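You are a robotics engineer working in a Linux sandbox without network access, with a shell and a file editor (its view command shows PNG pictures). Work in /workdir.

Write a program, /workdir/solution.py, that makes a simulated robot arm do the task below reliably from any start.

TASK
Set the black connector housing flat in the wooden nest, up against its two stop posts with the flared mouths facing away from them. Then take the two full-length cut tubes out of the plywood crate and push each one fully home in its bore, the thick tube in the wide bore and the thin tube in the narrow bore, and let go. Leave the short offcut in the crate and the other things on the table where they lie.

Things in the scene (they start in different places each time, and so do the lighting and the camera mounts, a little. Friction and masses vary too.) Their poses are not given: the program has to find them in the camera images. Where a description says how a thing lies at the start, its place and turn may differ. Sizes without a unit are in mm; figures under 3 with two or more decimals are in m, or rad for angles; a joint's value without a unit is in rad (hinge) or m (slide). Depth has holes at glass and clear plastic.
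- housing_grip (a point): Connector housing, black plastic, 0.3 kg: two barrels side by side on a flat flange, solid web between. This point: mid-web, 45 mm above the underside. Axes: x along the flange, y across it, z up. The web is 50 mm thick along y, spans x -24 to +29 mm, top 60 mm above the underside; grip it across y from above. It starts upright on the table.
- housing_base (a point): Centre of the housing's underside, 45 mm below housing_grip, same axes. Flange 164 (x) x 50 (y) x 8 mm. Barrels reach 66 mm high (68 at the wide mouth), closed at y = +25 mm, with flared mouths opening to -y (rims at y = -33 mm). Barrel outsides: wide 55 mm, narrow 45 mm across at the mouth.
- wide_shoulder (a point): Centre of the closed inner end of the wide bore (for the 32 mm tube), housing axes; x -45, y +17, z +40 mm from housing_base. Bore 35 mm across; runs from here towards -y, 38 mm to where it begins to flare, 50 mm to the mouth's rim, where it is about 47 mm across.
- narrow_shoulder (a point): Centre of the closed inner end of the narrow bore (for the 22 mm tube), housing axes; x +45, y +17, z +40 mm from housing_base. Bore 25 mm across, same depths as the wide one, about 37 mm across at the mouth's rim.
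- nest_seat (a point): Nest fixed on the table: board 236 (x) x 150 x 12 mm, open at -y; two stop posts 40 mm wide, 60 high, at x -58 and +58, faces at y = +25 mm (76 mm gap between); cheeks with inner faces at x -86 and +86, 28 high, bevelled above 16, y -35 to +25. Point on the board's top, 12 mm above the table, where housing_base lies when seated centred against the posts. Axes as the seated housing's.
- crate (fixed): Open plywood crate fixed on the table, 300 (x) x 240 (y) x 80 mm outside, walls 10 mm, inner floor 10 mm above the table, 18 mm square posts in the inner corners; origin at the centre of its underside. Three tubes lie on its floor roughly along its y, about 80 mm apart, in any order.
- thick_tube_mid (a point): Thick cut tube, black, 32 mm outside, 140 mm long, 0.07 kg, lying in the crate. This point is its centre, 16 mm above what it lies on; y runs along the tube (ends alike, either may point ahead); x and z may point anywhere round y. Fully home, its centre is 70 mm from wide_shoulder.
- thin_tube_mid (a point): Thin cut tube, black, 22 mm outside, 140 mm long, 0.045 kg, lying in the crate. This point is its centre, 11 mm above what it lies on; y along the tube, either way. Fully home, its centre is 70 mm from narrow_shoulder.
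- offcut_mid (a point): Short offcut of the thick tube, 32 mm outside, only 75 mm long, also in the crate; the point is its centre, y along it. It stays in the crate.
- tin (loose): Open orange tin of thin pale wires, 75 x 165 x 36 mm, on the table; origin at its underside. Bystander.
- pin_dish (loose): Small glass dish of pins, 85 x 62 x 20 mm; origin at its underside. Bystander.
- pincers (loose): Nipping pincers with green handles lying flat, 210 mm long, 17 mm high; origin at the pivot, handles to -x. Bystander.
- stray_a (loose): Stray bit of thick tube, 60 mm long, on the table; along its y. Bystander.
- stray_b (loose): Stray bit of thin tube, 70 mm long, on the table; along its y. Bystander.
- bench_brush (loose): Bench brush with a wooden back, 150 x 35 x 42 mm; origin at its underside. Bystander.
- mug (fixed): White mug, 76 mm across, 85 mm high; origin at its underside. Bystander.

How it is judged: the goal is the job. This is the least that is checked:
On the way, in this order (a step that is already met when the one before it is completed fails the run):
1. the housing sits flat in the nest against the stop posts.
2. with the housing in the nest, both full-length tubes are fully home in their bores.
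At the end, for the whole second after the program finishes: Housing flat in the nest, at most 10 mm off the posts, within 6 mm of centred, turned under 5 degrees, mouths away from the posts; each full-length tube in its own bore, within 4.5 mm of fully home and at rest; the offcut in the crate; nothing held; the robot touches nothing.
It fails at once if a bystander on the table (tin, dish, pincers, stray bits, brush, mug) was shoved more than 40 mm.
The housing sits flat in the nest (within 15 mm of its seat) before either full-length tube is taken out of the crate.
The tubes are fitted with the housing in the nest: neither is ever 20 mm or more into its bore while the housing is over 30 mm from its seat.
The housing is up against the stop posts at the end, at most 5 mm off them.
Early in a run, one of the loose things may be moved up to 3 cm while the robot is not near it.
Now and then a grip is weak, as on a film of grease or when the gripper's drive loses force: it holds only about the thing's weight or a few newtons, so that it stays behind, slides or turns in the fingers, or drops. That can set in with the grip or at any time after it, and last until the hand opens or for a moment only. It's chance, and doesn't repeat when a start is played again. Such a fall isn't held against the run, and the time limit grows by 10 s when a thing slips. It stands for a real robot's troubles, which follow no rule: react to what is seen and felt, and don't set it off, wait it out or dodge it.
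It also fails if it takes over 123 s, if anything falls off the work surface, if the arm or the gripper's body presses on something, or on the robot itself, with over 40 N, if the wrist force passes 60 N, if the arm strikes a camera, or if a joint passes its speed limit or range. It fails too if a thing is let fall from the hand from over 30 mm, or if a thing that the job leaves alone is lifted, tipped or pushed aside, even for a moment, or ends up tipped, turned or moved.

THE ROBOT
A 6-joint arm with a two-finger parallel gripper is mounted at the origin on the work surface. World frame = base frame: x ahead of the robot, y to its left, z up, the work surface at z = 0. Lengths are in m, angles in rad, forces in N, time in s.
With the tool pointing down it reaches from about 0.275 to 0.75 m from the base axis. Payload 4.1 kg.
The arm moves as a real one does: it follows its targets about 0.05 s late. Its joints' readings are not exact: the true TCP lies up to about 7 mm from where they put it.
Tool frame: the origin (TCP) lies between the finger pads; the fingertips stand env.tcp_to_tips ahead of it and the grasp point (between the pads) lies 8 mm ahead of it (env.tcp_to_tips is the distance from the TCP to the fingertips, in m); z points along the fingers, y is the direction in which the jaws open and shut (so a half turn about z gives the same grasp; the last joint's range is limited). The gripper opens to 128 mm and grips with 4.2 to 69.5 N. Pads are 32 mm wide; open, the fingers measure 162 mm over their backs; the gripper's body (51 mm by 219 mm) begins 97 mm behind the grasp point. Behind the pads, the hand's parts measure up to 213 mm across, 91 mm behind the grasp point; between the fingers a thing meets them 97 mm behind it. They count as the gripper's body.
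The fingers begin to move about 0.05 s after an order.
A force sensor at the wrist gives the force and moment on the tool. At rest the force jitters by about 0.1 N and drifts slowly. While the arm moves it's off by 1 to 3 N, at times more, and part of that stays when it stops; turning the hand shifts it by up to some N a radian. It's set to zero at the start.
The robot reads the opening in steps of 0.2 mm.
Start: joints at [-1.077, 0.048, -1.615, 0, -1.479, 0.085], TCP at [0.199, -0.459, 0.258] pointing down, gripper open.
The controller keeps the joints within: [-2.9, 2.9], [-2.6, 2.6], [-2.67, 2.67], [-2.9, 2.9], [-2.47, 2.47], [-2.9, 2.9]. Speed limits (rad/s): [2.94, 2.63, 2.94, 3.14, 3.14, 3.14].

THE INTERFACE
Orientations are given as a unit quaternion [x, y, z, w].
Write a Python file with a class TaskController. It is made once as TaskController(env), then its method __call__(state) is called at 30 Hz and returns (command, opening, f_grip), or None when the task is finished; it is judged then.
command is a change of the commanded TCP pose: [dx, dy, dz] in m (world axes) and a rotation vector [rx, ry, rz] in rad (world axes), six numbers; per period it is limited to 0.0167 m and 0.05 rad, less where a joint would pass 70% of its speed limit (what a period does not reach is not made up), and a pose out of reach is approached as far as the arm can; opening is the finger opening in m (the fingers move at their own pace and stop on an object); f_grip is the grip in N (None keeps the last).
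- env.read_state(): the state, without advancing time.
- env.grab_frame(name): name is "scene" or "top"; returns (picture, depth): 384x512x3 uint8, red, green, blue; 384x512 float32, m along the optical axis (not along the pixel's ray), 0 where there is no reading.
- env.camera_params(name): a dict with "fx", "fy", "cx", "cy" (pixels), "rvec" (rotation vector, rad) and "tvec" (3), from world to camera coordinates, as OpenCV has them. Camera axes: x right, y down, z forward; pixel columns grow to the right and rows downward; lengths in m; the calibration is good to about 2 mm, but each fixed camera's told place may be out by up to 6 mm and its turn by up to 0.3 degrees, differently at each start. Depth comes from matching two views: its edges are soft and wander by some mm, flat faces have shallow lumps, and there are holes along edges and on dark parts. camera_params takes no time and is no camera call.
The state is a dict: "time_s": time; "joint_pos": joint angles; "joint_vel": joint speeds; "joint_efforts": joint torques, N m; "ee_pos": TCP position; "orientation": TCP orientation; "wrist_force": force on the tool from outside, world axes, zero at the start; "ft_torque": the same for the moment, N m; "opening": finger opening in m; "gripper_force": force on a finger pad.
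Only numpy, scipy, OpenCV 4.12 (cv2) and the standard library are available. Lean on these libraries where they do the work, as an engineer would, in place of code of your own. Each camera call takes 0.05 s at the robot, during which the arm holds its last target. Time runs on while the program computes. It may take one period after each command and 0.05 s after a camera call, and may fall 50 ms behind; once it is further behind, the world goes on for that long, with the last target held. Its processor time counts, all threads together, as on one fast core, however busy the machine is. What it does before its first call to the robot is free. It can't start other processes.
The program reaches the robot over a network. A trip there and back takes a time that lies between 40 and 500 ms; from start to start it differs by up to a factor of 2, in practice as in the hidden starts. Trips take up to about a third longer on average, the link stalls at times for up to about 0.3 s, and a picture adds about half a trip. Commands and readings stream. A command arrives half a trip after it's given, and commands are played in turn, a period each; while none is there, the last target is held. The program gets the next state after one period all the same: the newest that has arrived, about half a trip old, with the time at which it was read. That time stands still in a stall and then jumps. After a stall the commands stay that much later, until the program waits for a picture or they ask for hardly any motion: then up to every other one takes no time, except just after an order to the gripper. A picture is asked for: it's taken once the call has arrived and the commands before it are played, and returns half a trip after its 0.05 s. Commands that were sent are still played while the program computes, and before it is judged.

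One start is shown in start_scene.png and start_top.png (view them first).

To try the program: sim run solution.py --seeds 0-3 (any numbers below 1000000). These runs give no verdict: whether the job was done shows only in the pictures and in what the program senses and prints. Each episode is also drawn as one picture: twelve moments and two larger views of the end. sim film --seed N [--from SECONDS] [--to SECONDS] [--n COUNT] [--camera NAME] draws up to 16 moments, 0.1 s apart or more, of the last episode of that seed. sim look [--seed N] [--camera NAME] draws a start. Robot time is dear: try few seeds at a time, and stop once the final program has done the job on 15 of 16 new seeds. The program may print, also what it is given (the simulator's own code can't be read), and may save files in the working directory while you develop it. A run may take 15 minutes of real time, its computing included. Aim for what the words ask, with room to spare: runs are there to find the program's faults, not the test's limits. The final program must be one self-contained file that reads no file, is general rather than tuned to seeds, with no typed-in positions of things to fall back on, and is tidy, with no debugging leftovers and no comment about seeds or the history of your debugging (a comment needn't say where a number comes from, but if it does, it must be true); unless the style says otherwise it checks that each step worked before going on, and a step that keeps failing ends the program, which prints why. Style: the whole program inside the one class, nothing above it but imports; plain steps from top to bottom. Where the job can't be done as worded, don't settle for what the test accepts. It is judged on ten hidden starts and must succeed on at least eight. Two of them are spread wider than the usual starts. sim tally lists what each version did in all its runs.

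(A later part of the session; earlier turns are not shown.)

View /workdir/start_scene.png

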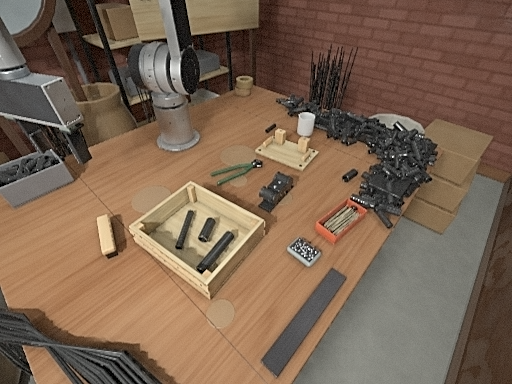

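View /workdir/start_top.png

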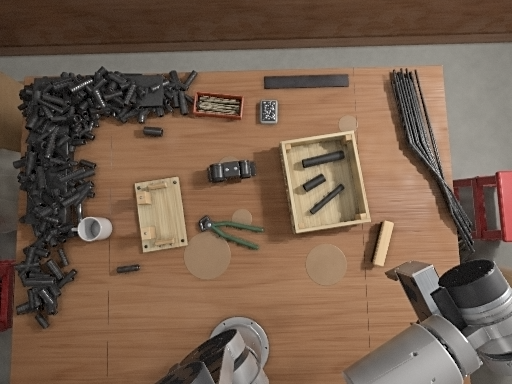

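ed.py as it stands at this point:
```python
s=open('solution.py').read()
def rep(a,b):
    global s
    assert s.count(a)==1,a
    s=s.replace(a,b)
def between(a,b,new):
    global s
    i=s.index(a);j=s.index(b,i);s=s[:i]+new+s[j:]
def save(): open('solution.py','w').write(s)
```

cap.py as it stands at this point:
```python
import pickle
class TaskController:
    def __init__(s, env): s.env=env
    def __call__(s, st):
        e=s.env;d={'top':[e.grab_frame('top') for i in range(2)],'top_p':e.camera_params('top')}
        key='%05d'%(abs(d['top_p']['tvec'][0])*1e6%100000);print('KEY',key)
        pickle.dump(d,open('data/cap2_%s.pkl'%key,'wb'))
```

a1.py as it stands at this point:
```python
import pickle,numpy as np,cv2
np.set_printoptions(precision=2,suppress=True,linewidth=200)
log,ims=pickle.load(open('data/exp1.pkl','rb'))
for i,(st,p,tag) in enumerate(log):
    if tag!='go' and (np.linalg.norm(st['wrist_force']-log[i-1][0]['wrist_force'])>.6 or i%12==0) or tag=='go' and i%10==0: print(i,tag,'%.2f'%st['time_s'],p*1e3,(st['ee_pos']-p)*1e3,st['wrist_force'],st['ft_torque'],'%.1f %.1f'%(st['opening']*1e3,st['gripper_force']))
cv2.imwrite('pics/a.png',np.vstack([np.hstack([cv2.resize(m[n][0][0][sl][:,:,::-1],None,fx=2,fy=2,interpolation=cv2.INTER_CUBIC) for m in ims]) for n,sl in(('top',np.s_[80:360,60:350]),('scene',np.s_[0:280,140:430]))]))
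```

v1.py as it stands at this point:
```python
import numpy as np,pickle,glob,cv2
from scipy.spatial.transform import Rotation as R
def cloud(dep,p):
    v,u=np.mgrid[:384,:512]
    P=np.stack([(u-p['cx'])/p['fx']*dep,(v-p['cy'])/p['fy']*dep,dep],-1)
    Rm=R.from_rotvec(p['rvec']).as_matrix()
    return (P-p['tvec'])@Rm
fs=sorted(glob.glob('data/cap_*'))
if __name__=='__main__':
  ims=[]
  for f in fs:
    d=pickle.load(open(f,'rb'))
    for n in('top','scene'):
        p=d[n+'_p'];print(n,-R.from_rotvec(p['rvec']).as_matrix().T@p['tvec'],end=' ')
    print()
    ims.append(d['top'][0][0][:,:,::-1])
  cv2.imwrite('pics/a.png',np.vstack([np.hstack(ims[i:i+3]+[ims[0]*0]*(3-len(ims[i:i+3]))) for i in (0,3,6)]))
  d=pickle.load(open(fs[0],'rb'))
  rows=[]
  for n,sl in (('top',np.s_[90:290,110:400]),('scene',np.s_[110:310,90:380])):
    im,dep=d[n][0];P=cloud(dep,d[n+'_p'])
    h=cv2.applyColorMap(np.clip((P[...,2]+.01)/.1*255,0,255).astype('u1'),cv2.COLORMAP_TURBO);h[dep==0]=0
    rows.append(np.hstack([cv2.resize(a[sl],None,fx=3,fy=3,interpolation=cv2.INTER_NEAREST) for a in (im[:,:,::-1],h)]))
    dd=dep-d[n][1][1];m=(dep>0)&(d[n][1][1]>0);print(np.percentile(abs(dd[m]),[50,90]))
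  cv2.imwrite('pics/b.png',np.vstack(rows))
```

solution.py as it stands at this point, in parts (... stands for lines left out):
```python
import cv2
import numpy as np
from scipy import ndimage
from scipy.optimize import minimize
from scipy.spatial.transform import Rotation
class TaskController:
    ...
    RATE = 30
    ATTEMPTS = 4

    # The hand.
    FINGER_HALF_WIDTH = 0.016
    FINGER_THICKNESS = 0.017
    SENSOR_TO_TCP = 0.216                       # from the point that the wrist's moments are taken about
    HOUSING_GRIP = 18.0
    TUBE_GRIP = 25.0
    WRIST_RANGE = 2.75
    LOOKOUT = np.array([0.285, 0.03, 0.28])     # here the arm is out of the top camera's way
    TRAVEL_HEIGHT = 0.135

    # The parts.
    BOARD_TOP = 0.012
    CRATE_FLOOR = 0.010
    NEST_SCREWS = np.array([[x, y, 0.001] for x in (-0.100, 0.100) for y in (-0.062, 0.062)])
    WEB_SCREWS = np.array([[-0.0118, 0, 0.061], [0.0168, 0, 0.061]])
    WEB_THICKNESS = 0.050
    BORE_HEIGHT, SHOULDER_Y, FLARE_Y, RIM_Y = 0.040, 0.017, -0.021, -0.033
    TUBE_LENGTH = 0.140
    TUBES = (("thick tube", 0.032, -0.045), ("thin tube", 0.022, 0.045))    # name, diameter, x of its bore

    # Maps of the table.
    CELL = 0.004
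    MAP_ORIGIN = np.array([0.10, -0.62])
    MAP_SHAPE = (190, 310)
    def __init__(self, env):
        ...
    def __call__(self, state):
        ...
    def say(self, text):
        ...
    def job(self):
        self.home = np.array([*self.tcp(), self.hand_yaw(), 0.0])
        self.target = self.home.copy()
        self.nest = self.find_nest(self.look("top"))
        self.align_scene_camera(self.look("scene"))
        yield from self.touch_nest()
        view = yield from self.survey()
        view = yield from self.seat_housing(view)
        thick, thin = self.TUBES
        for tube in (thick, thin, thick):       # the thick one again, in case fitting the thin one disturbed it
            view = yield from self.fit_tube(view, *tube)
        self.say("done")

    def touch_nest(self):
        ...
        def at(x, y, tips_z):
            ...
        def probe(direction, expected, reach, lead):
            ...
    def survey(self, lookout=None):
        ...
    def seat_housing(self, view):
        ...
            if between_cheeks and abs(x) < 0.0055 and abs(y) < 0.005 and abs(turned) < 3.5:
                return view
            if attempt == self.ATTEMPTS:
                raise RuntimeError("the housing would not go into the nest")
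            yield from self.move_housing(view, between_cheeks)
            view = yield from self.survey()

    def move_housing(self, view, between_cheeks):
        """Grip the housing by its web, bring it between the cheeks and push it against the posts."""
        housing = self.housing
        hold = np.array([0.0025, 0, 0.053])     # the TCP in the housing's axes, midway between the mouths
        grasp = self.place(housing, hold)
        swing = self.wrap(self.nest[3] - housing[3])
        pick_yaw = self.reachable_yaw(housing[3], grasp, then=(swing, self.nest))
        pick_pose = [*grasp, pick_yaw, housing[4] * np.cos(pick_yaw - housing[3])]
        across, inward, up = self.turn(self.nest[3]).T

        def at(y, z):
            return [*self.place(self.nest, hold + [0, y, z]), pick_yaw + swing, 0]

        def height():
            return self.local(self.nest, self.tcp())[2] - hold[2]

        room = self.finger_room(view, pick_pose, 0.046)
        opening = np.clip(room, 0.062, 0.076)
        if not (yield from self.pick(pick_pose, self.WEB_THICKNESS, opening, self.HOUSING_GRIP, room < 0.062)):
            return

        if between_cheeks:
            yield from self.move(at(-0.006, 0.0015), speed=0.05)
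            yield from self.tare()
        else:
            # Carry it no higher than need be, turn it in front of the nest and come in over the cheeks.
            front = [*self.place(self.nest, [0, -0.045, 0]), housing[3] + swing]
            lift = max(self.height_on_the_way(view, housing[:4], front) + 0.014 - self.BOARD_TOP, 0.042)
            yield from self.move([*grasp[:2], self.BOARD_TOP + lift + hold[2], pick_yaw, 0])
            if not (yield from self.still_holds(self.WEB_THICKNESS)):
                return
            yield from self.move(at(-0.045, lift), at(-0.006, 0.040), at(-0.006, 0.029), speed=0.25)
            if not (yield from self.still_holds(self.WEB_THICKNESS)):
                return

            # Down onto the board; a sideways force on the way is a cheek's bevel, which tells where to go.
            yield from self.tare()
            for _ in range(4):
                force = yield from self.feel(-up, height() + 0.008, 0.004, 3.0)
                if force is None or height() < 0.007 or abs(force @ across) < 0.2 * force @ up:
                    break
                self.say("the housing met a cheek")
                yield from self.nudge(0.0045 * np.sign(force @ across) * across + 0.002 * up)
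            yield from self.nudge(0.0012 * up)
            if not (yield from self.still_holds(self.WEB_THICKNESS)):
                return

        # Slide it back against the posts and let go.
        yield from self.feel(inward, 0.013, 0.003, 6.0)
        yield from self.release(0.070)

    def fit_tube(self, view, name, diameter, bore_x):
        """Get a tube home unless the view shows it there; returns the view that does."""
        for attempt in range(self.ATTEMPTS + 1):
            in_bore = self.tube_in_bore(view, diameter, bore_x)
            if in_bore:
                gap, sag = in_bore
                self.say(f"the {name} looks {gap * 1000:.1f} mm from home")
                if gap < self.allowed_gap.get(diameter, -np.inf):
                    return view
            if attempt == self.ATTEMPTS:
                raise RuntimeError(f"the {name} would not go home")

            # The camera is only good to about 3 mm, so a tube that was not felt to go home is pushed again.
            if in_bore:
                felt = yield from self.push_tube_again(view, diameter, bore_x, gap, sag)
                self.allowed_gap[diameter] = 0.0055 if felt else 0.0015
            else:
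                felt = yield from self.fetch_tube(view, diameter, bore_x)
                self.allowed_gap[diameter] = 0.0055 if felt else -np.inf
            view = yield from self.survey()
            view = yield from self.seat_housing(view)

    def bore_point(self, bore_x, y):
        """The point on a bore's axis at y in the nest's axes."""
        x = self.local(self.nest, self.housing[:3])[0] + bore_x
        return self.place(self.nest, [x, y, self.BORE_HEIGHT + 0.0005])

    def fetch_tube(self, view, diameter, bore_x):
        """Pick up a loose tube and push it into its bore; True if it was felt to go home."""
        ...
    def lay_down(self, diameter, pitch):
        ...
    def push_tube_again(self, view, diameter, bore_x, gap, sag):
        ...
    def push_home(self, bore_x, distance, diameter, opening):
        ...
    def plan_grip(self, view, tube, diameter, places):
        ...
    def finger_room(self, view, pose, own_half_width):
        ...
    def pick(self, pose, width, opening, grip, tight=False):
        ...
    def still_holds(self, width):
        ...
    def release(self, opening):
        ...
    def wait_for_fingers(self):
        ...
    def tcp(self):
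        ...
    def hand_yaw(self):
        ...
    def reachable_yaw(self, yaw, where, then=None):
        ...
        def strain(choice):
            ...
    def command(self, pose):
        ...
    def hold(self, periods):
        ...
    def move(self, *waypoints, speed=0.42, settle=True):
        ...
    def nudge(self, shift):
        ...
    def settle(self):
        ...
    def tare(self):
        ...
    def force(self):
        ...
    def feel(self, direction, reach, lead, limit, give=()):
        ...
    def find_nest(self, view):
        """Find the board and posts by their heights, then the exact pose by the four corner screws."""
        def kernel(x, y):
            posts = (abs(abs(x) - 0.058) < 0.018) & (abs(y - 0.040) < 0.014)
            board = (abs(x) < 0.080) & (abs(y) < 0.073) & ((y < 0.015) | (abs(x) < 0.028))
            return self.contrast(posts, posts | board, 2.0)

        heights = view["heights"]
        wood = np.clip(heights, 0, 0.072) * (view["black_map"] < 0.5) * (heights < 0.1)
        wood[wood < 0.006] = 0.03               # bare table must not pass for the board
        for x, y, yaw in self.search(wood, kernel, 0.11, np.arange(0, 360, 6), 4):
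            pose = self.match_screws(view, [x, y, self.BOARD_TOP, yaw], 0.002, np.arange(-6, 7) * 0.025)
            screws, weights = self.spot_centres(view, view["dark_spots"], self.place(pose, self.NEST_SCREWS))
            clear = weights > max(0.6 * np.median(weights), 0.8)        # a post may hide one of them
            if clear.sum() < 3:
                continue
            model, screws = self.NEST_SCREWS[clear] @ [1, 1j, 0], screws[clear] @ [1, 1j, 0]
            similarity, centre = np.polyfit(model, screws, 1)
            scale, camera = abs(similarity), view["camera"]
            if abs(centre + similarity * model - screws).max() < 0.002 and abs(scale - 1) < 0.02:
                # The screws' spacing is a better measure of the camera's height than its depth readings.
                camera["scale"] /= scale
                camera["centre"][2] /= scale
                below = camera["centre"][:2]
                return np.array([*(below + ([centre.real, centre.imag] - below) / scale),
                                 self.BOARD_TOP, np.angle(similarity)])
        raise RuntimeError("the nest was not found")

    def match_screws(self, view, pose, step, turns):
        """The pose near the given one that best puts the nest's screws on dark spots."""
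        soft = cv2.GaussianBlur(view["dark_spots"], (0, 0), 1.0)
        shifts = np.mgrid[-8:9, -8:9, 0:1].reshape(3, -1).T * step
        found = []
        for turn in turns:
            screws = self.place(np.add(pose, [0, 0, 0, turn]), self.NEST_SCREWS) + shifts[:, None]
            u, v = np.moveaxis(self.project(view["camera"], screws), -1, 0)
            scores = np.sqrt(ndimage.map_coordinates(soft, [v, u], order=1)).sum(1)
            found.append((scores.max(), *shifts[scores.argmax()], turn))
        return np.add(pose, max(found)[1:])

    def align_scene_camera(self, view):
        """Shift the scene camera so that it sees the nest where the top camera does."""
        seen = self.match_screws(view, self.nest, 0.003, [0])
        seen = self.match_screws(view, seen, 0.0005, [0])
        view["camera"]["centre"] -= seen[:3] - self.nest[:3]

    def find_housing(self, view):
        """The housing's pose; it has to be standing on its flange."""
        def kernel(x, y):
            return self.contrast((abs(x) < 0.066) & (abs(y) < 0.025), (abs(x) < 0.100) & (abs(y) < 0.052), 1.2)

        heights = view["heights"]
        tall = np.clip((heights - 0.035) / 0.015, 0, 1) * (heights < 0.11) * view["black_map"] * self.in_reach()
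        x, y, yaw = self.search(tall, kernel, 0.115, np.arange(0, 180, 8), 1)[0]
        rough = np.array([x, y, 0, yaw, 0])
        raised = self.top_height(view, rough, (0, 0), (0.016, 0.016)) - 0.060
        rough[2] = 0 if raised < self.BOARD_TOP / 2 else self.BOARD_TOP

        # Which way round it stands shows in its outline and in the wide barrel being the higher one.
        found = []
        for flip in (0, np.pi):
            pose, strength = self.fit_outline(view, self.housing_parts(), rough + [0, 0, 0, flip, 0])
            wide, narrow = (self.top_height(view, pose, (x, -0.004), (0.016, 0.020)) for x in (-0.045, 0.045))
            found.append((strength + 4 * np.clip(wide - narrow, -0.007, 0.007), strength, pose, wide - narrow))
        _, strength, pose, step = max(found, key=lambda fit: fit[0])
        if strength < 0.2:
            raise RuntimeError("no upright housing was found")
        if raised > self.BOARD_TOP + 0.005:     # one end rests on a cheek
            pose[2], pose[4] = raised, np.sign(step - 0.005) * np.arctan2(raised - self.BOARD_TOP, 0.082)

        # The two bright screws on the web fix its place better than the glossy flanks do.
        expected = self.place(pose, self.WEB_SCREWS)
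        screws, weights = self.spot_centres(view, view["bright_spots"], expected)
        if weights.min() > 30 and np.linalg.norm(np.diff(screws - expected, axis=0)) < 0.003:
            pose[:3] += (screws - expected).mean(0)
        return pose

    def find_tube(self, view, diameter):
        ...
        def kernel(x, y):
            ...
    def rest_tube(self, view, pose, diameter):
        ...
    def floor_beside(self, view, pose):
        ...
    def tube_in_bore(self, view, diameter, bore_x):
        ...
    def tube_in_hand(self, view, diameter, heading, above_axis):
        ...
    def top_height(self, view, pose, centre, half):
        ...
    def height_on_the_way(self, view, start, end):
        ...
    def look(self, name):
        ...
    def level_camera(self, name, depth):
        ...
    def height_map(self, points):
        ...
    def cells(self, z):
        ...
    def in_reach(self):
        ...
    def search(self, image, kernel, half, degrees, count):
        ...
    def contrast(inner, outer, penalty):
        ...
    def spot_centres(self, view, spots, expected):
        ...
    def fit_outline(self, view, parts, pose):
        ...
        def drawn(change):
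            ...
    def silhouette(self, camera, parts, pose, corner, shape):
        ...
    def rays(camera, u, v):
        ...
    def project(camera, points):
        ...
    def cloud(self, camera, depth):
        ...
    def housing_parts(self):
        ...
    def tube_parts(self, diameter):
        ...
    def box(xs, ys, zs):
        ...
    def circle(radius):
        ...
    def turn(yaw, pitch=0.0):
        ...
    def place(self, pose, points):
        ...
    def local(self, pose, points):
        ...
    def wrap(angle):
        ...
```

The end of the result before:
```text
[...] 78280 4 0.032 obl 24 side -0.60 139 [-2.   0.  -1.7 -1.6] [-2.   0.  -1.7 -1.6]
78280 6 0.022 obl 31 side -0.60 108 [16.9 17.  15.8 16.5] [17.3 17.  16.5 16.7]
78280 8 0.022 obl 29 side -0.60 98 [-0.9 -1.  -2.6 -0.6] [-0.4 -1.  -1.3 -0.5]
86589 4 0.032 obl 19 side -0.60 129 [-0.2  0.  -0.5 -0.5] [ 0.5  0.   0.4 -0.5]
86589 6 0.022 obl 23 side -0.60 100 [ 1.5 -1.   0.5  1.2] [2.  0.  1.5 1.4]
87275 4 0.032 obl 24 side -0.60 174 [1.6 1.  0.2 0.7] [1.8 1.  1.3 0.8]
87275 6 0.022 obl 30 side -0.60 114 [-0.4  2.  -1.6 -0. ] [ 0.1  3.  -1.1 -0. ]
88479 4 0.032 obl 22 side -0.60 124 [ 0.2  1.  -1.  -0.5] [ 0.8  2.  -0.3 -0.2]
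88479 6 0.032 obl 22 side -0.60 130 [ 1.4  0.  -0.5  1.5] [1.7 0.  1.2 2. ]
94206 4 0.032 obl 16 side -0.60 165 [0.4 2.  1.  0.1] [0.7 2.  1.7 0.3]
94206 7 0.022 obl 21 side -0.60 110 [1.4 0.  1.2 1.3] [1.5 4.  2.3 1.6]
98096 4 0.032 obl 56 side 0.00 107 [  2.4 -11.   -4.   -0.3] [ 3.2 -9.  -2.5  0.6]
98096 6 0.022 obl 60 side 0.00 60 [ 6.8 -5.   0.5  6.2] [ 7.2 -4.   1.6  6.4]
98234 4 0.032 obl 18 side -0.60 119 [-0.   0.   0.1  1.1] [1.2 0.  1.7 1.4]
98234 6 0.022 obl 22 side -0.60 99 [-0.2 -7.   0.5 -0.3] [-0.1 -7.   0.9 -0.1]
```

```bash
cd /workdir && cat > t18.py <<'E'
import pickle,numpy as np,sys
from scipy.spatial.transform import Rotation as R
np.set_printoptions(precision=2,suppress=True,linewidth=220,floatmode='fixed',sign=' ')
d=pickle.load(open('data/run_%s.pkl'%sys.argv[1],'rb'));n=d['nest'];A=R.from_euler('z',n[3]).as_matrix();z=None
for i,(st,p,e,tag,c) in enumerate(d['log']):
    if 'move_housing' not in tag: continue
    w=np.r_[st['wrist_force']@A,st['ft_torque']@A]
    if 'tare' in tag: z=w
    if z is not None and i%4==0:
        F,M=np.split(w-z,2);print('%.1f'%st['time_s'],tag[-14:],((st['ee_pos']-e-n[:3])@A*1e3-[2.5,0,53]).round(1),F,M-np.cross([0,0,-.269],F))
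E
python3 t18.py 88479
```

```text
33.6 sing/tare/hold [-0.90 -6.70 27.80] [ 0.00  0.00  0.00] [ 0.00  0.00  0.00]
33.7 e_housing/feel [-0.50 -6.40 28.30] [-0.04  0.15  0.21] [-0.05 -0.01  0.01]
33.8 e_housing/feel [-0.10 -6.10 28.90] [-0.16  0.12 -0.10] [-0.03 -0.05  0.01]
34.0 e_housing/feel [ 0.50 -5.70 28.90] [-0.21 -0.08  0.27] [ 0.03 -0.06 -0.00]
34.1 e_housing/feel [ 0.80 -5.60 27.60] [ 0.12 -0.09  0.20] [ 0.03  0.02 -0.01]
34.2 e_housing/feel [-0.00 -6.10 25.30] [-0.03 -0.17 -0.36] [ 0.04  0.00 -0.00]
34.4 e_housing/feel [ 0.00 -6.10 24.80] [ 0.10 -0.03 -0.13] [ 0.00  0.03  0.00]
34.5 e_housing/feel [ 0.40 -5.90 24.00] [ 0.28  0.01  0.38] [ 0.00  0.06 -0.00]
34.6 e_housing/feel [-0.00 -6.10 21.80] [ 0.05 -0.02 -0.14] [ 0.00  0.01  0.01]
34.8 e_housing/feel [-0.30 -6.30 20.80] [-0.03 -0.12  0.01] [ 0.03 -0.00  0.00]
34.9 e_housing/feel [ 0.20 -6.00 20.20] [-0.01  0.12  0.10] [-0.03 -0.02  0.01]
35.0 e_housing/feel [ 0.20 -6.00 18.70] [-0.06  0.06 -0.21] [-0.02 -0.01 -0.01]
35.2 e_housing/feel [-0.20 -6.20 16.80] [-0.40  0.15  0.03] [-0.04 -0.10  0.00]
35.3 e_housing/feel [-0.00 -6.10 16.20] [ 0.07 -0.56  1.34] [-0.02  0.12  0.07]
35.4 eel/nudge/move [ 0.30 -6.00 15.40] [ 0.70 -0.21  3.04] [-0.05  0.24  0.03]
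35.6 eel/nudge/move [ 0.80 -5.80 13.90] [ 3.14  0.10  4.33] [ 0.06  0.42 -0.02]
35.7 eel/nudge/move [ 1.00 -5.80 13.00] [ 5.41 -0.22  5.50] [ 0.04  0.53  0.03]
35.8 ing/nudge/move [ 1.20 -5.70 12.70] [ 6.00 -0.16  5.66] [ 0.03  0.56  0.03]
36.0 ing/nudge/move [ 0.70 -6.00 13.30] [ 4.68  0.71  0.37] [ 0.01  0.03 -0.04]
36.1 ing/nudge/move [ 0.10 -6.40 14.30] [ 3.20  0.27  0.37] [ 0.05  0.06 -0.03]
36.2 e_housing/feel [-0.10 -6.50 15.10] [-0.67 -0.13 -0.28] [ 0.01 -0.12 -0.00]
36.4 e_housing/feel [ 3.20 -5.70 16.90] [ 0.25  0.13  0.19] [-0.03  0.05  0.00]
36.5 e_housing/feel [ 5.10 -5.60 17.30] [ 0.46  0.21  0.17] [-0.05  0.08  0.01]
36.6 e_housing/feel [ 4.60 -6.00 16.00] [-0.15 -0.22 -0.16] [ 0.05 -0.04  0.01]
36.8 e_housing/feel [ 4.20 -6.30 14.10] [-0.21 -0.40 -0.31] [ 0.10 -0.06  0.00]
36.9 e_housing/feel [ 4.20 -6.20 13.10] [-0.18  0.24 -0.10] [-0.07 -0.04  0.00]
37.0 e_housing/feel [ 4.70 -5.90 12.40] [ 0.05  0.22  0.30] [-0.07  0.01  0.00]
37.2 e_housing/feel [ 4.50 -6.00 10.50] [-0.30 -0.38 -0.31] [ 0.10 -0.09  0.00]
37.3 e_housing/feel [ 4.20 -6.20  9.10] [-0.01 -0.03 -0.53] [ 0.01  0.00  0.00]
37.4 e_housing/feel [ 4.50 -6.00  8.70] [-0.11  0.43  0.05] [-0.12 -0.02  0.01]
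37.6 e_housing/feel [ 4.70 -5.90  7.40] [-0.03  0.29  0.06] [-0.07 -0.01  0.00]
37.7 e_housing/feel [ 4.30 -6.10  5.30] [-0.21 -0.12  0.13] [ 0.04 -0.05  0.00]
37.9 e_housing/feel [ 4.40 -6.10  4.60] [-0.09 -0.09  0.02] [ 0.02 -0.04  0.00]
38.0 eel/nudge/move [ 4.50 -5.90  3.70] [-2.46  0.01  4.91] [ 0.09 -0.32  0.03]
38.1 eel/nudge/move [ 4.50 -5.90  2.00] [-2.26 -0.12  4.79] [ 0.14 -0.30  0.04]
38.2 eel/nudge/move [ 4.40 -6.00  0.90] [-2.46  0.17  4.46] [ 0.10 -0.36  0.06]
38.4 ing/nudge/move [ 4.30 -6.10  0.50] [-1.93  0.48  3.91] [ 0.07 -0.24  0.07]
38.5 ing/nudge/move [ 3.80 -6.40  1.50] [ 0.06 -0.08  0.16] [-0.01  0.05  0.01]
38.6 ing/nudge/move [ 4.50 -6.00  3.20] [ 0.33  0.05  0.10] [-0.01  0.08  0.01]
38.8 e_housing/feel [ 4.40 -6.00  3.70] [-0.10 -0.00 -0.14] [-0.00 -0.02 -0.00]
38.9 e_housing/feel [ 4.40 -6.10  4.40] [ 0.05 -0.09 -0.06] [ 0.02  0.01  0.01]
39.0 e_housing/feel [ 4.70 -5.70  5.00] [-0.25 -0.13 -0.38] [ 0.00 -0.06  0.02]
39.2 e_housing/feel [ 5.10 -4.00  5.30] [ 0.11  0.32 -0.15] [-0.07  0.02  0.01]
39.3 e_housing/feel [ 4.70 -3.20  4.90] [-0.15 -0.00 -0.42] [-0.00 -0.03 -0.00]
39.5 e_housing/feel [ 4.40 -2.80  4.60] [-0.12 -0.49 -0.13] [ 0.11 -0.03 -0.01]
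39.6 e_housing/feel [ 4.50 -1.40  4.70] [ 0.18 -0.12 -0.06] [ 0.04  0.05 -0.00]
39.7 e_housing/feel [ 4.60 -0.40  4.70] [ 1.20 -2.90  0.36] [ 0.21  0.03  0.17]
39.8 e_housing/feel [ 4.50 -0.40  4.60] [ 1.61 -4.63  1.16] [ 0.28  0.16  0.29]
40.0 eel/nudge/move [ 4.50 -0.20  4.70] [  2.57 -10.49   1.42] [ 0.65  0.18  0.64]
40.1 eel/nudge/move [ 4.60 -0.10  4.60] [  2.97 -13.75   3.18] [ 0.85  0.27  0.80]
40.2 r_fingers/hold [ 4.60 -0.10  4.50] [  3.12 -13.62   3.39] [ 0.80  0.32  0.79]
40.4 r_fingers/hold [ 4.50 -0.20  4.50] [ 1.59 -5.36  2.19] [ 0.35  0.22  0.33]
40.5 r_fingers/hold [ 4.50 -0.30  4.50] [ 1.86 -3.52  0.08] [ 0.16  0.10  0.21]
40.6 r_fingers/hold [ 4.30  0.40  4.70] [-0.20 -0.08  2.93] [ 0.02 -0.03  0.01]
40.8 r_fingers/hold [ 4.40  0.50  4.80] [-0.22  0.35  2.82] [-0.10 -0.03 -0.00]
```

```bash
cd /workdir && cat > t19.py <<'E'
import pickle,glob,numpy as np,cv2
from solution import TaskController as T
np.set_printoptions(precision=3,suppress=True,linewidth=250)
class Env:
    tcp_to_tips=.019
    def __init__(s,d,i=0):s.d=d;s.i=i
    def grab_frame(s,n):return s.d[n][s.i]
    def camera_params(s,n):return s.d[n+'_p']
class U(T):
    def fit_outline(s,v,p,pose):
        r=super().fit_outline(v,p,pose);s.L.append((pose,*r));return r
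for f in sorted(glob.glob('data/cap2*')):
  d=pickle.load(open(f,'rb'))
  c=U(Env(d,0));c.L=[];c.nest=c.find_nest(c.look('top'));v=c.look('top')
  try:h=c.find_housing(v)
  except RuntimeError as e: print(e,c.L);h=c.L[0][0]
  s=[round(l[2],2) for l in c.L];t=c.find_tube(v,.032)
  pic=d['top'][0][0].astype(float);r,g,b=pic.transpose(2,0,1);w=(r-b)/(r+b+20)
  P=c.cloud(v['camera'],d['top'][0][1]);table=(abs(P-[.45,0,0])<[.3,.5,.005]).all(2)
  L=c.local(h,P);H=(abs(L-[0,0,.06])<[.06,.02,.015]).all(2)
  L=c.local(t,P);Tm=(abs(L-[0,0,.012])<[.06,.008,.008]).all(2)
  print(f[-9:-4],s,'tab w %.2f r %.0f'%(np.median(w[table]),np.median(r[table])),'hous',np.percentile(w[H]/np.median(w[table]),[50,85]),np.percentile(r[H]/np.median(r[table]),[50,85]),'tube',np.percentile(w[Tm]/np.median(w[table]),[50,85]),np.percentile(r[Tm]/np.median(r[table]),[50,85]),'blk %.2f %.2f'%(v['black'][H].mean(),v['black'][Tm].mean()))
E
python3 t19.py
```

```text
02009 [np.float64(0.35), np.float64(0.43)] tab w 0.26 r 147 hous [0.269 0.426] [0.558 0.667] tube [0.349 0.487] [0.612 0.737] blk 0.93 0.90
08702 [np.float64(0.38), np.float64(0.41)] tab w 0.24 r 145 hous [0.025 0.142] [0.503 0.559] tube [0.117 0.259] [0.586 0.655] blk 0.99 0.99
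49476 [np.float64(0.48), np.float64(0.42)] tab w 0.26 r 142 hous [0.053 0.15 ] [0.592 0.806] tube [0.143 0.217] [0.539 0.606] blk 1.00 1.00
52188 [np.float64(0.38), np.float64(0.33)] tab w 0.27 r 154 hous [0.246 0.349] [0.403 0.448] tube [0.217 0.31 ] [0.539 0.558] blk 0.99 0.97
54907 [np.float64(0.42), np.float64(0.39)] tab w 0.23 r 141 hous [0.047 0.117] [0.553 0.61 ] tube [0.135 0.246] [0.564 0.675] blk 1.00 0.99
55180 [np.float64(0.37), np.float64(0.29)] tab w 0.27 r 147 hous [0.254 0.356] [0.537 0.578] tube [0.379 0.493] [0.599 0.653] blk 0.99 0.91
55759 [np.float64(0.39), np.float64(0.45)] tab w 0.26 r 144 hous [0.043 0.12 ] [0.552 0.717] tube [0.122 0.441] [0.597 0.632] blk 1.00 0.96
55890 [np.float64(0.33), np.float64(0.37)] tab w 0.26 r 149 hous [0.256 0.383] [0.53 0.57] tube [0.284 0.356] [0.604 0.644] blk 0.97 1.00
58485 [np.float64(0.38), np.float64(0.41)] tab w 0.27 r 151 hous [0.029 0.167] [0.457 0.503] tube [0.074 0.126] [0.464 0.51 ] blk 0.99 1.00
61477 [np.float64(0.37), np.float64(0.44)] tab w 0.27 r 149 hous [0.133 0.294] [0.57  0.624] tube [0.206 0.301] [0.544 0.617] blk 0.98 1.00
61686 [np.float64(0.45), np.float64(0.41)] tab w 0.23 r 149 hous [0.    0.098] [0.413 0.544] tube [0.089 0.198] [0.45  0.497] blk 1.00 1.00
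64431 [np.float64(0.38), np.float64(0.44)] tab w 0.24 r 146 hous [0.048 0.129] [0.531 0.596] tube [0.117 0.235] [0.586 0.705] blk 0.99 1.00
68684 [np.float64(0.36), np.float64(0.43)] tab w 0.28 r 141 hous [0.045 0.126] [0.489 0.539] tube [0.082 0.158] [0.56  0.603] blk 0.99 1.00
69244 [np.float64(0.28), np.float64(0.32)] tab w 0.23 r 141 hous [0.254 0.394] [0.582 0.63 ] tube [0.337 0.443] [0.716 0.773] blk 0.96 0.95
70705 [np.float64(0.34), np.float64(0.43)] tab w 0.25 r 147 hous [0.07  0.157] [0.524 0.589] tube [0.119 0.209] [0.558 0.639] blk 0.99 1.00
71623 [np.float64(0.43), np.float64(0.39)] tab w 0.24 r 139 hous [0.051 0.141] [0.511 0.554] tube [0.14  0.231] [0.529 0.761] blk 0.99 1.00
71930 [np.float64(0.43), np.float64(0.53)] tab w 0.23 r 143 hous [0.02  0.114] [0.497 0.601] tube [0.099 0.182] [0.524 0.706] blk 1.00 1.00
72596 [np.float64(0.39), np.float64(0.33)] tab w 0.23 r 140 hous [0.168 0.255] [0.543 0.6  ] tube [0.263 0.374] [0.636 0.712] blk 1.00 0.99
72602 [np.float64(0.35), np.float64(0.43)] tab w 0.25 r 144 hous [0.209 0.331] [0.528 0.583] tube [0.248 0.34 ] [0.611 0.667] blk 0.99 0.99
74373 [np.float64(0.29), np.float64(0.37)] tab w 0.25 r 140 hous [0.3   0.437] [0.614 0.686] tube [0.335 0.443] [0.607 0.664] blk 0.94 0.96
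76728 [np.float64(0.4), np.float64(0.33)] tab w 0.26 r 143 hous [0.22  0.394] [0.615 0.76 ] tube [0.352 0.47 ] [0.608 0.678] blk 0.96 0.93
78965 [np.float64(0.4), np.float64(0.37)] tab w 0.25 r 139 hous [0.044 0.135] [0.468 0.54 ] tube [0.128 0.301] [0.594 0.655] blk 1.00 0.97
79555 [np.float64(0.29), np.float64(0.25)] tab w 0.26 r 148 hous [0.244 0.382] [0.561 0.615] tube [0.343 0.422] [0.639 0.689] blk 0.98 0.97
79747 [np.float64(0.35), np.float64(0.34)] tab w 0.23 r 143 hous [0.239 0.386] [0.552 0.608] tube [0.367 0.484] [0.622 0.712] blk 0.98 0.91
80075 [np.float64(0.4), np.float64(0.38)] tab w 0.26 r 146 hous [0.261 0.399] [0.562 0.61 ] tube [0.291 0.431] [0.616 0.733] blk 0.97 0.96
80533 [np.float64(0.37), np.float64(0.46)] tab w 0.26 r 145 hous [0.09 0.16] [0.469 0.538] tube [0.146 0.305] [0.607 0.807] blk 1.00 0.99
81009 [np.float64(0.35), np.float64(0.44)] tab w 0.23 r 141 hous [0.248 0.364] [0.539 0.582] tube [0.337 0.461] [0.652 0.723] blk 0.97 0.93
82118 [np.float64(0.46), np.float64(0.38)] tab w 0.26 r 150 hous [0.07  0.154] [0.5   0.547] tube [0.135 0.253] [0.573 0.7  ] blk 1.00 1.00
85297 [np.float64(0.42), np.float64(0.51)] tab w 0.27 r 147 hous [0.068 0.148] [0.497 0.612] tube [0.131 0.234] [0.544 0.701] blk 1.00 1.00
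88479 [np.float64(0.37), np.float64(0.44)] tab w 0.27 r 153 hous [0.251 0.366] [0.451 0.598] tube [0.227 0.292] [0.712 1.02 ] blk 0.98 1.00
no upright housing was found [(array([ 0.528, -0.02 ,  0.   ,  1.955,  0.   ]), array([ 0.529, -0.02 ,  0.   ,  1.894,  0.   ]), np.float64(0.17135076328794657)), (array([ 0.528, -0.02 ,  0.   ,  5.096,  0.   ]), array([ 0.529, -0.02 ,  0.   ,  4.977,  0.   ]), np.float64(0.18910374528607515))]
90090 [np.float64(0.17), np.float64(0.19)] tab w 0.27 r 140 hous [0.264 0.391] [0.614 0.664] tube [0.384 0.523] [0.668 0.693] blk 0.97 0.88
90437 [np.float64(0.52), np.float64(0.44)] tab w 0.27 r 151 hous [0.044 0.119] [0.464 0.53 ] tube [0.093 0.143] [0.576 0.795] blk 1.00 1.00
91121 [np.float64(0.29), np.float64(0.31)] tab w 0.26 r 141 hous [0.173 0.291] [0.589 0.652] tube [0.241 0.334] [0.652 0.709] blk 1.00 1.00
92484 [np.float64(0.4), np.float64(0.34)] tab w 0.26 r 144 hous [0.232 0.355] [0.528 0.583] tube [0.249 0.314] [0.618 0.701] blk 0.99 1.00
93257 [np.float64(0.4), np.float64(0.38)] tab w 0.24 r 145 hous [0.052 0.121] [0.448 0.497] tube [0.117 0.251] [0.51  0.566] blk 1.00 1.00
93870 [np.float64(0.45), np.float64(0.36)] tab w 0.27 r 139 hous [0.06  0.148] [0.54  0.612] tube [0.097 0.185] [0.655 0.885] blk 1.00 1.00
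95730 [np.float64(0.48), np.float64(0.45)] tab w 0.26 r 145 hous [0.027 0.153] [0.448 0.497] tube [0.132 0.289] [0.49 0.61] blk 0.99 1.00
97768 [np.float64(0.41), np.float64(0.49)] tab w 0.25 r 147 hous [0.056 0.155] [0.442 0.51 ] tube [0.122 0.215] [0.51  0.646] blk 1.00 1.00
98007 [np.float64(0.44), np.float64(0.37)] tab w 0.24 r 135 hous [0.075 0.164] [0.548 0.807] tube [0.176 0.262] [0.541 0.585] blk 0.97 1.00
99041 [np.float64(0.39), np.float64(0.44)] tab w 0.27 r 150 hous [0.046 0.165] [0.5   0.553] tube [0.118 0.194] [0.513 0.658] blk 0.99 1.00
```

```bash
cd /workdir && cat > t20.py <<'E'
exec(open('t19.py').read().split('for f in')[0])
class V(U):
    def search(s,image,*a): r=super().search(image,*a);s.im=image;s.r=r;return r
ims=[]
for key in('79747','90090','69244'):
  d=pickle.load(open('data/cap2_%s.pkl'%key,'rb'))
  for i in(0,1):
    c=V(Env(d,i));c.L=[];c.nest=c.find_nest(c.look('top'));v=c.look('top');t=c.find_tube(v,.022);print(key,np.array(c.r).tolist(),[round(l[2],2) for l in c.L])
    a=((c.find_tube(v,.032)[:2]-c.MAP_ORIGIN)/.004).astype(int)
    im=cv2.resize(np.pad(c.im,60)[a[0]:a[0]+120,a[1]+20:a[1]+100][::-1,::-1]*255,None,fx=3,fy=3,interpolation=0).astype('u1');ims.append(cv2.cvtColor(im,cv2.COLOR_GRAY2BGR))
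top=np.hstack(ims);ims=[]
d=pickle.load(open('data/cap2_90090.pkl','rb'));c=V(Env(d,0));c.L=[];c.nest=c.find_nest(c.look('top'));v=c.look('top')
try:c.find_housing(v)
except RuntimeError: pass
exec('def draw'+open('t10.py').read().split('def draw')[1].split('A=[]')[0])
ims=[draw(c,v,[],c.L[0][1][:3]+[0,0,.03],32,480)]+[draw(c,v,[(c.housing_parts(),l[1],(0,0,255))],l[1][:3]+[0,0,.03],32,480) for l in c.L]
cv2.imwrite('pics/a.png',np.vstack([top,np.hstack(ims)]))
E
python3 t20.py
```

View /workdir/pics/a.png

```text
79747 [[0.4, -0.32, 1.6755160819145565], [0.396, -0.296, 1.6755160819145565], [0.404, -0.344, 1.6755160819145565]] [np.float64(0.39), np.float64(0.36), np.float64(0.39)]
79747 [[0.396, -0.316, 1.6755160819145565], [0.4, -0.33999999999999997, 1.6755160819145565], [0.66, -0.04799999999999993, 2.9321531433504737]] [np.float64(0.4), np.float64(0.39), np.float64(0.24)]
90090 [[0.556, -0.252, 1.6755160819145565], [0.472, -0.248, 1.5707963267948966], [0.556, -0.27999999999999997, 1.6755160819145565]] [np.float64(0.35), np.float64(0.51), np.float64(0.37)]
90090 [[0.556, -0.252, 1.6755160819145565], [0.472, -0.248, 1.5707963267948966], [0.188, 0.604, 0.10471975511965978]] [np.float64(0.35), np.float64(0.51), np.float64(0.08)]
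69244 [[0.508, -0.344, 1.6755160819145565], [0.42800000000000005, -0.33999999999999997, 1.6755160819145565], [0.504, -0.32, 1.6755160819145565]] [np.float64(0.33), np.float64(0.5), np.float64(0.33)]
69244 [[0.508, -0.344, 1.6755160819145565], [0.42800000000000005, -0.33999999999999997, 1.6755160819145565], [0.504, -0.32, 1.6755160819145565]] [np.float64(0.33), np.float64(0.5), np.float64(0.33)]
```

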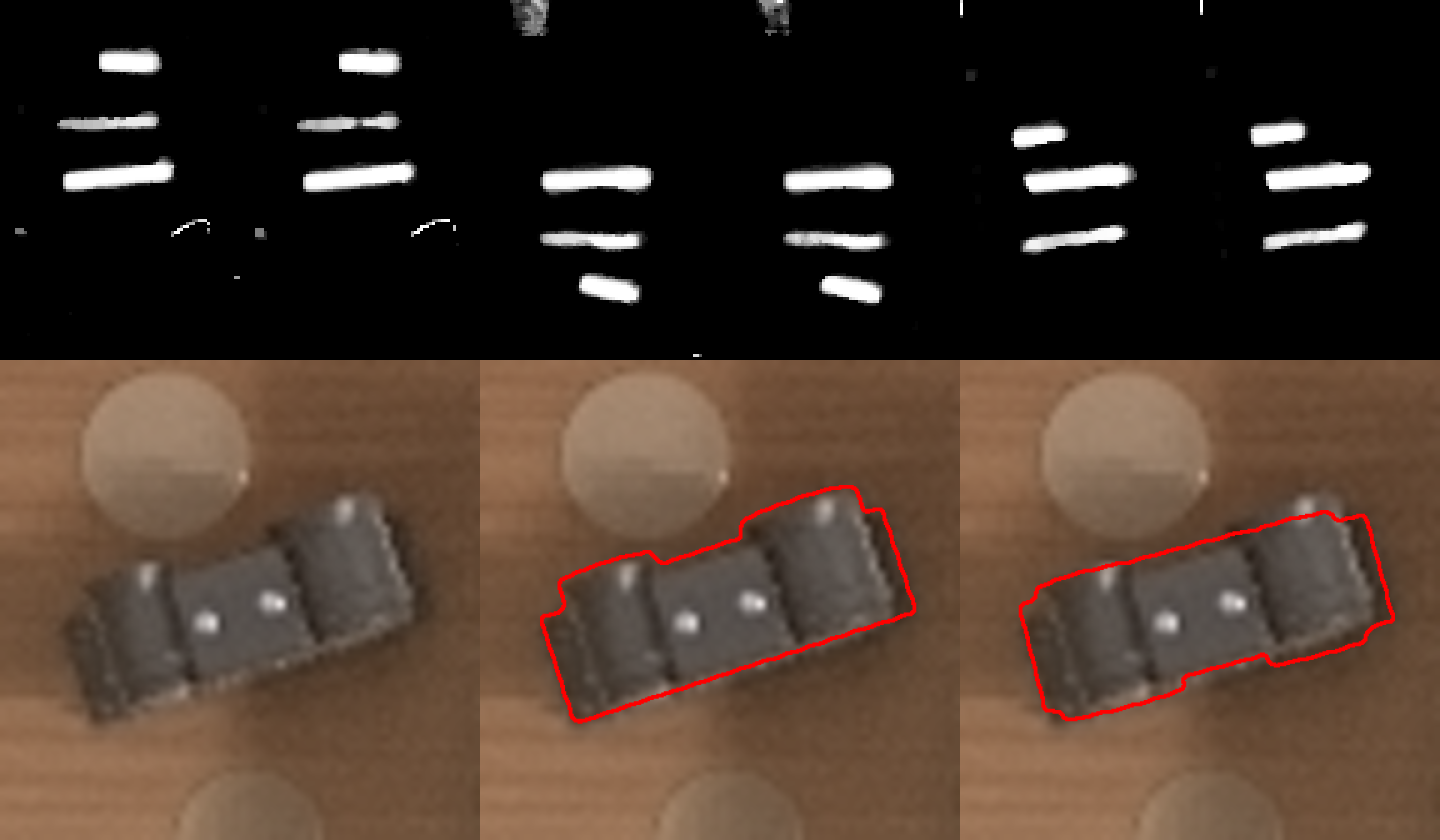

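```bash
cd /workdir && cat > t21.py <<'E'
exec(open('t19.py').read().split('for f in')[0])
R=[]
for f in sorted(glob.glob('data/cap2*'))+sorted(glob.glob('data/cap_*')):
 d=pickle.load(open(f,'rb'))
 for i in(0,1):
  c=U(Env(d,i));c.L=[];c.nest=c.find_nest(c.look('top'));v=c.look('top')
  try:h=c.find_housing(v)
  except RuntimeError as e: h=c.L[0][1]
  o=[]
  for _,p,s in sorted(c.L,key=lambda l:-np.cos(l[1][3]-h[3])):
    w,n=(c.top_height(v,p,(x,-.004),(.016,.02)) for x in(-.045,.045))
    w2,n2=(c.top_height(v,p,(x,0),(.007,.018)) for x in(-.058,.058))
    m=c.silhouette(v['camera'],c.housing_parts(),p,np.array([0,0]),(384,512))
    # mouths: black beyond the flange's edge at the barrels less that at the web
    def blk(pts): u,vv=c.project(v['camera'],c.place(p,pts)).T;return cv2.remap(v['black'],u[None].astype('f4'),vv[None].astype('f4'),1).mean()
    o.append([s,(w-n)*1000,(w2-n2)*1000,(m*(v['black']-.5)).sum()])
  o=np.array(o);R.append(o[0]-o[1]);
  if i==0:print(f[-9:-4],R[-1])
R=np.array(R);print(R.mean(0),R.std(0),R.min(0))
E
python3 t21.py
```

```text
02009 [ 0.083 10.468 25.441  8.549]
08702 [ 0.031 13.91  24.071 11.694]
49476 [ 0.058 10.924 27.063 -7.992]
52188 [ 0.045 13.108 39.474 -3.842]
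54907 [  0.035   8.729  29.627 -12.223]
55180 [ 0.081 16.298 20.073 12.357]
55759 [ 0.06   9.642  8.974 15.302]
55890 [ 0.036  8.269 12.751 20.211]
58485 [ 0.026 12.151 19.131 16.441]
61477 [ 0.073 14.637 25.305 18.402]
61686 [ 0.037 11.498 28.45  -3.355]
64431 [ 0.054 20.638 26.464 13.9  ]
68684 [ 0.073 15.809 17.102 28.728]
69244 [ 0.031  9.943 26.425 18.036]
70705 [ 0.087  6.072 -2.297 22.322]
71623 [ 0.048 12.806 22.673  1.81 ]
71930 [ 0.093 16.077 14.192 11.571]
72596 [ 0.064  9.558 24.046 13.631]
72602 [ 0.075 14.943  6.584 15.537]
74373 [ 0.076 10.113  8.213 15.6  ]
76728 [ 0.068 18.976 30.966 -7.229]
78965 [ 0.033 12.974 16.818 -0.573]
79555 [ 0.039  6.57   6.559 18.372]
79747 [ 0.017 12.616 39.466 11.46 ]
80075 [ 0.018  9.275  8.375 -7.569]
80533 [ 0.084  8.6    6.896 16.211]
81009 [ 0.091  7.783 10.467 10.535]
82118 [ 0.078 10.742 22.131  9.783]
85297 [ 0.095 21.147 37.56  17.452]
88479 [0.065 6.514 9.286 5.906]
90090 [-0.018 13.263  9.266  9.767]
90437 [  0.075  17.998  19.45  -10.859]
91121 [ 0.016 11.996 17.566 -3.568]
92484 [ 0.065 13.26  30.711 15.131]
93257 [ 0.022 14.859 16.911 10.385]
93870 [ 0.088 14.923 20.987  8.149]
95730 [  0.027   8.099  10.225 -10.387]
97768 [ 0.082 14.92  24.299 14.893]
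98007 [ 0.073 10.055 14.598  0.587]
99041 [ 0.047 14.213 34.412 11.858]
81130 [ 0.074 16.012 18.299 19.185]
81163 [ 0.075  9.328 20.746 23.385]
81170 [ 0.076  9.901  4.186 18.245]
81285 [ 0.053 10.874  8.07  21.094]
86368 [ 0.021 14.092 32.183 12.036]
86393 [ 0.031 12.802 18.348 19.635]
86503 [ 0.027  8.08  23.058 10.736]
86516 [ 0.055 12.886 28.193 22.59 ]
[ 0.055 12.254 20.798 10.138] [ 0.026  3.387 10.018 10.269] [ -0.02    4.255  -2.297 -13.544]
```

```bash
cd /workdir && python3 - <<'E'
import ed
from ed import rep,between,save
rep('''    WRIST_RANGE = 2.75
''','''    WRIST_RANGE = 2.82
    SHOULDER_OFFSET = 0.050                     # how far the arm's plane passes beside the base axis
''')
rep('''        self.align_scene_camera(self.look("scene"))
''','')
between('''    def align_scene_camera''','''    def find_housing''','')
rep('''self.match_screws(view, [x, y, self.BOARD_TOP, yaw], 0.002, np.arange(-6, 7) * 0.025)''','''self.match_screws(view, [x, y, self.BOARD_TOP, yaw])''')
rep('''def match_screws(self, view, pose, step, turns):''','''def match_screws(self, view, pose):''')
rep('''reshape(3, -1).T * step
        found = []
        for turn in turns:''','''reshape(3, -1).T * 0.002
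        found = []
        for turn in np.arange(-6, 7) * 0.025:''')

# housing move
between('''    def move_housing(''','''    def fit_tube(''','''    def move_housing(self, view, between_cheeks):
        """Grip the housing by its web, bring it between the cheeks and push it against the posts."""
        housing = self.housing
        across, inward, up = self.turn(self.nest[3]).T
        front = self.place(self.nest, [0, -0.045, 0])
        pick_yaw, swing = self.plan_turn(housing, self.nest[3], [(front, 0), (self.nest, 0)])
        if pick_yaw is None:
            yield from self.turn_housing_on_the_spot(view)
            return

        def at(y, z):
            return [*self.place(self.nest, self.WEB_HOLD + [0, y, z]), pick_yaw + swing, 0]

        def height():
            return self.local(self.nest, self.tcp())[2] - self.WEB_HOLD[2]

        if not (yield from self.pick_housing(view, pick_yaw)):
            return
        if between_cheeks:
            yield from self.move(at(-0.006, 0.0015), speed=0.05)
            yield from self.tare()
        else:
            # Carry it no higher than need be, turn it in front of the nest and come in over the cheeks.
            highest = self.height_on_the_way(view, housing[:4], [*front, housing[3] + swing])
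            lift = max(highest + 0.014 - self.BOARD_TOP, 0.042)
            yield from self.move([*self.target[:2], at(0, lift)[2], pick_yaw, 0])
            if not (yield from self.still_holds(self.WEB_THICKNESS)):
                return
            yield from self.move(at(-0.045, lift), at(-0.006, 0.040), at(-0.006, 0.029), speed=0.25)
            if not (yield from self.still_holds(self.WEB_THICKNESS)):
                return

            # Down onto the board. If it stops high it has met a cheek, and the moment tells at which end.
            yield from self.tare()
            for _ in range(4):
                load = yield from self.feel(-up, height() + 0.008, 0.004, 3.5)
                if load is None or height() < 0.009:
                    break
                self.say("the housing met a cheek")
                moment = load[3:] + np.cross((self.SENSOR_TO_TCP + self.WEB_HOLD[2]) * up, load[:3])
                yield from self.nudge(0.0045 * np.sign(moment @ inward) * across + 0.002 * up)
            yield from self.nudge(0.0012 * up)
            if not (yield from self.still_holds(self.WEB_THICKNESS)):
                return

        # Slide it back against the posts and let go.
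        yield from self.feel(inward, 0.013, 0.003, 6.0)
        yield from self.release(0.070)

    def turn_housing_on_the_spot(self, view):
        """Turn the housing a little where it stands, for when the last joint cannot do all of its turn in one grip."""
        housing = self.housing
        pick_yaw = self.reachable_yaw(housing[3], housing)

        def effort(swing):
            turned = housing[:4] + [0, 0, 0, swing]
            return max(self.height_on_the_way(view, housing[:4], turned), 0.008), abs(swing)

        twist = self.twist(pick_yaw, housing)
        swing = min((twist + side * (np.pi - self.WRIST_RANGE + 0.08) for side in (-1, 1)), key=effort)
        self.say(f"turning the housing by {np.degrees(swing):.0f} deg on the spot first")
        if not (yield from self.pick_housing(view, pick_yaw)):
            return
        raised = self.target[:3] + [0, 0, 0.003]
        yield from self.move([*raised, pick_yaw, 0], [*raised, pick_yaw + swing, 0])
        yield from self.tare()
        yield from self.feel(np.array([0, 0, -1.0]), 0.010, 0.003, 3.5)
        yield from self.release(0.070)

    def pick_housing(self, view, yaw):
        pose = [*self.place(self.housing, self.WEB_HOLD), yaw, self.housing[4] * np.cos(yaw - self.housing[3])]
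        opening = np.clip(self.finger_room(view, pose, 0.046), 0.062, 0.076)
        return (yield from self.pick(view, pose, self.WEB_THICKNESS, opening, self.HOUSING_GRIP))

''')
rep('''    WEB_THICKNESS = 0.050
''','''    WEB_THICKNESS = 0.050
    WEB_HOLD = np.array([0.0025, 0, 0.053])     # the TCP in the housing's axes, midway between the mouths
''')
save()
E
grep -n "feel(" solution.py
```

```text
96:            if (yield from self.feel(direction, reach, lead, 3.0)) is None:
169:                load = yield from self.feel(-up, height() + 0.008, 0.004, 3.5)
180:        yield from self.feel(inward, 0.013, 0.003, 6.0)
200:        yield from self.feel(np.array([0, 0, -1.0]), 0.010, 0.003, 3.5)
298:        yield from self.feel(np.array([0, 0, -1.0]), hanging - 0.007, 0.008, 12.0)
329:            stop = yield from self.feel(inward, farthest - self.target[:3] @ inward, 0.007, 6.0, give=[across, up])
379:            yield from self.feel(-up, 0.040, 0.0022, 8.0)
483:    def feel(self, direction, reach, lead, limit, give=()):
```

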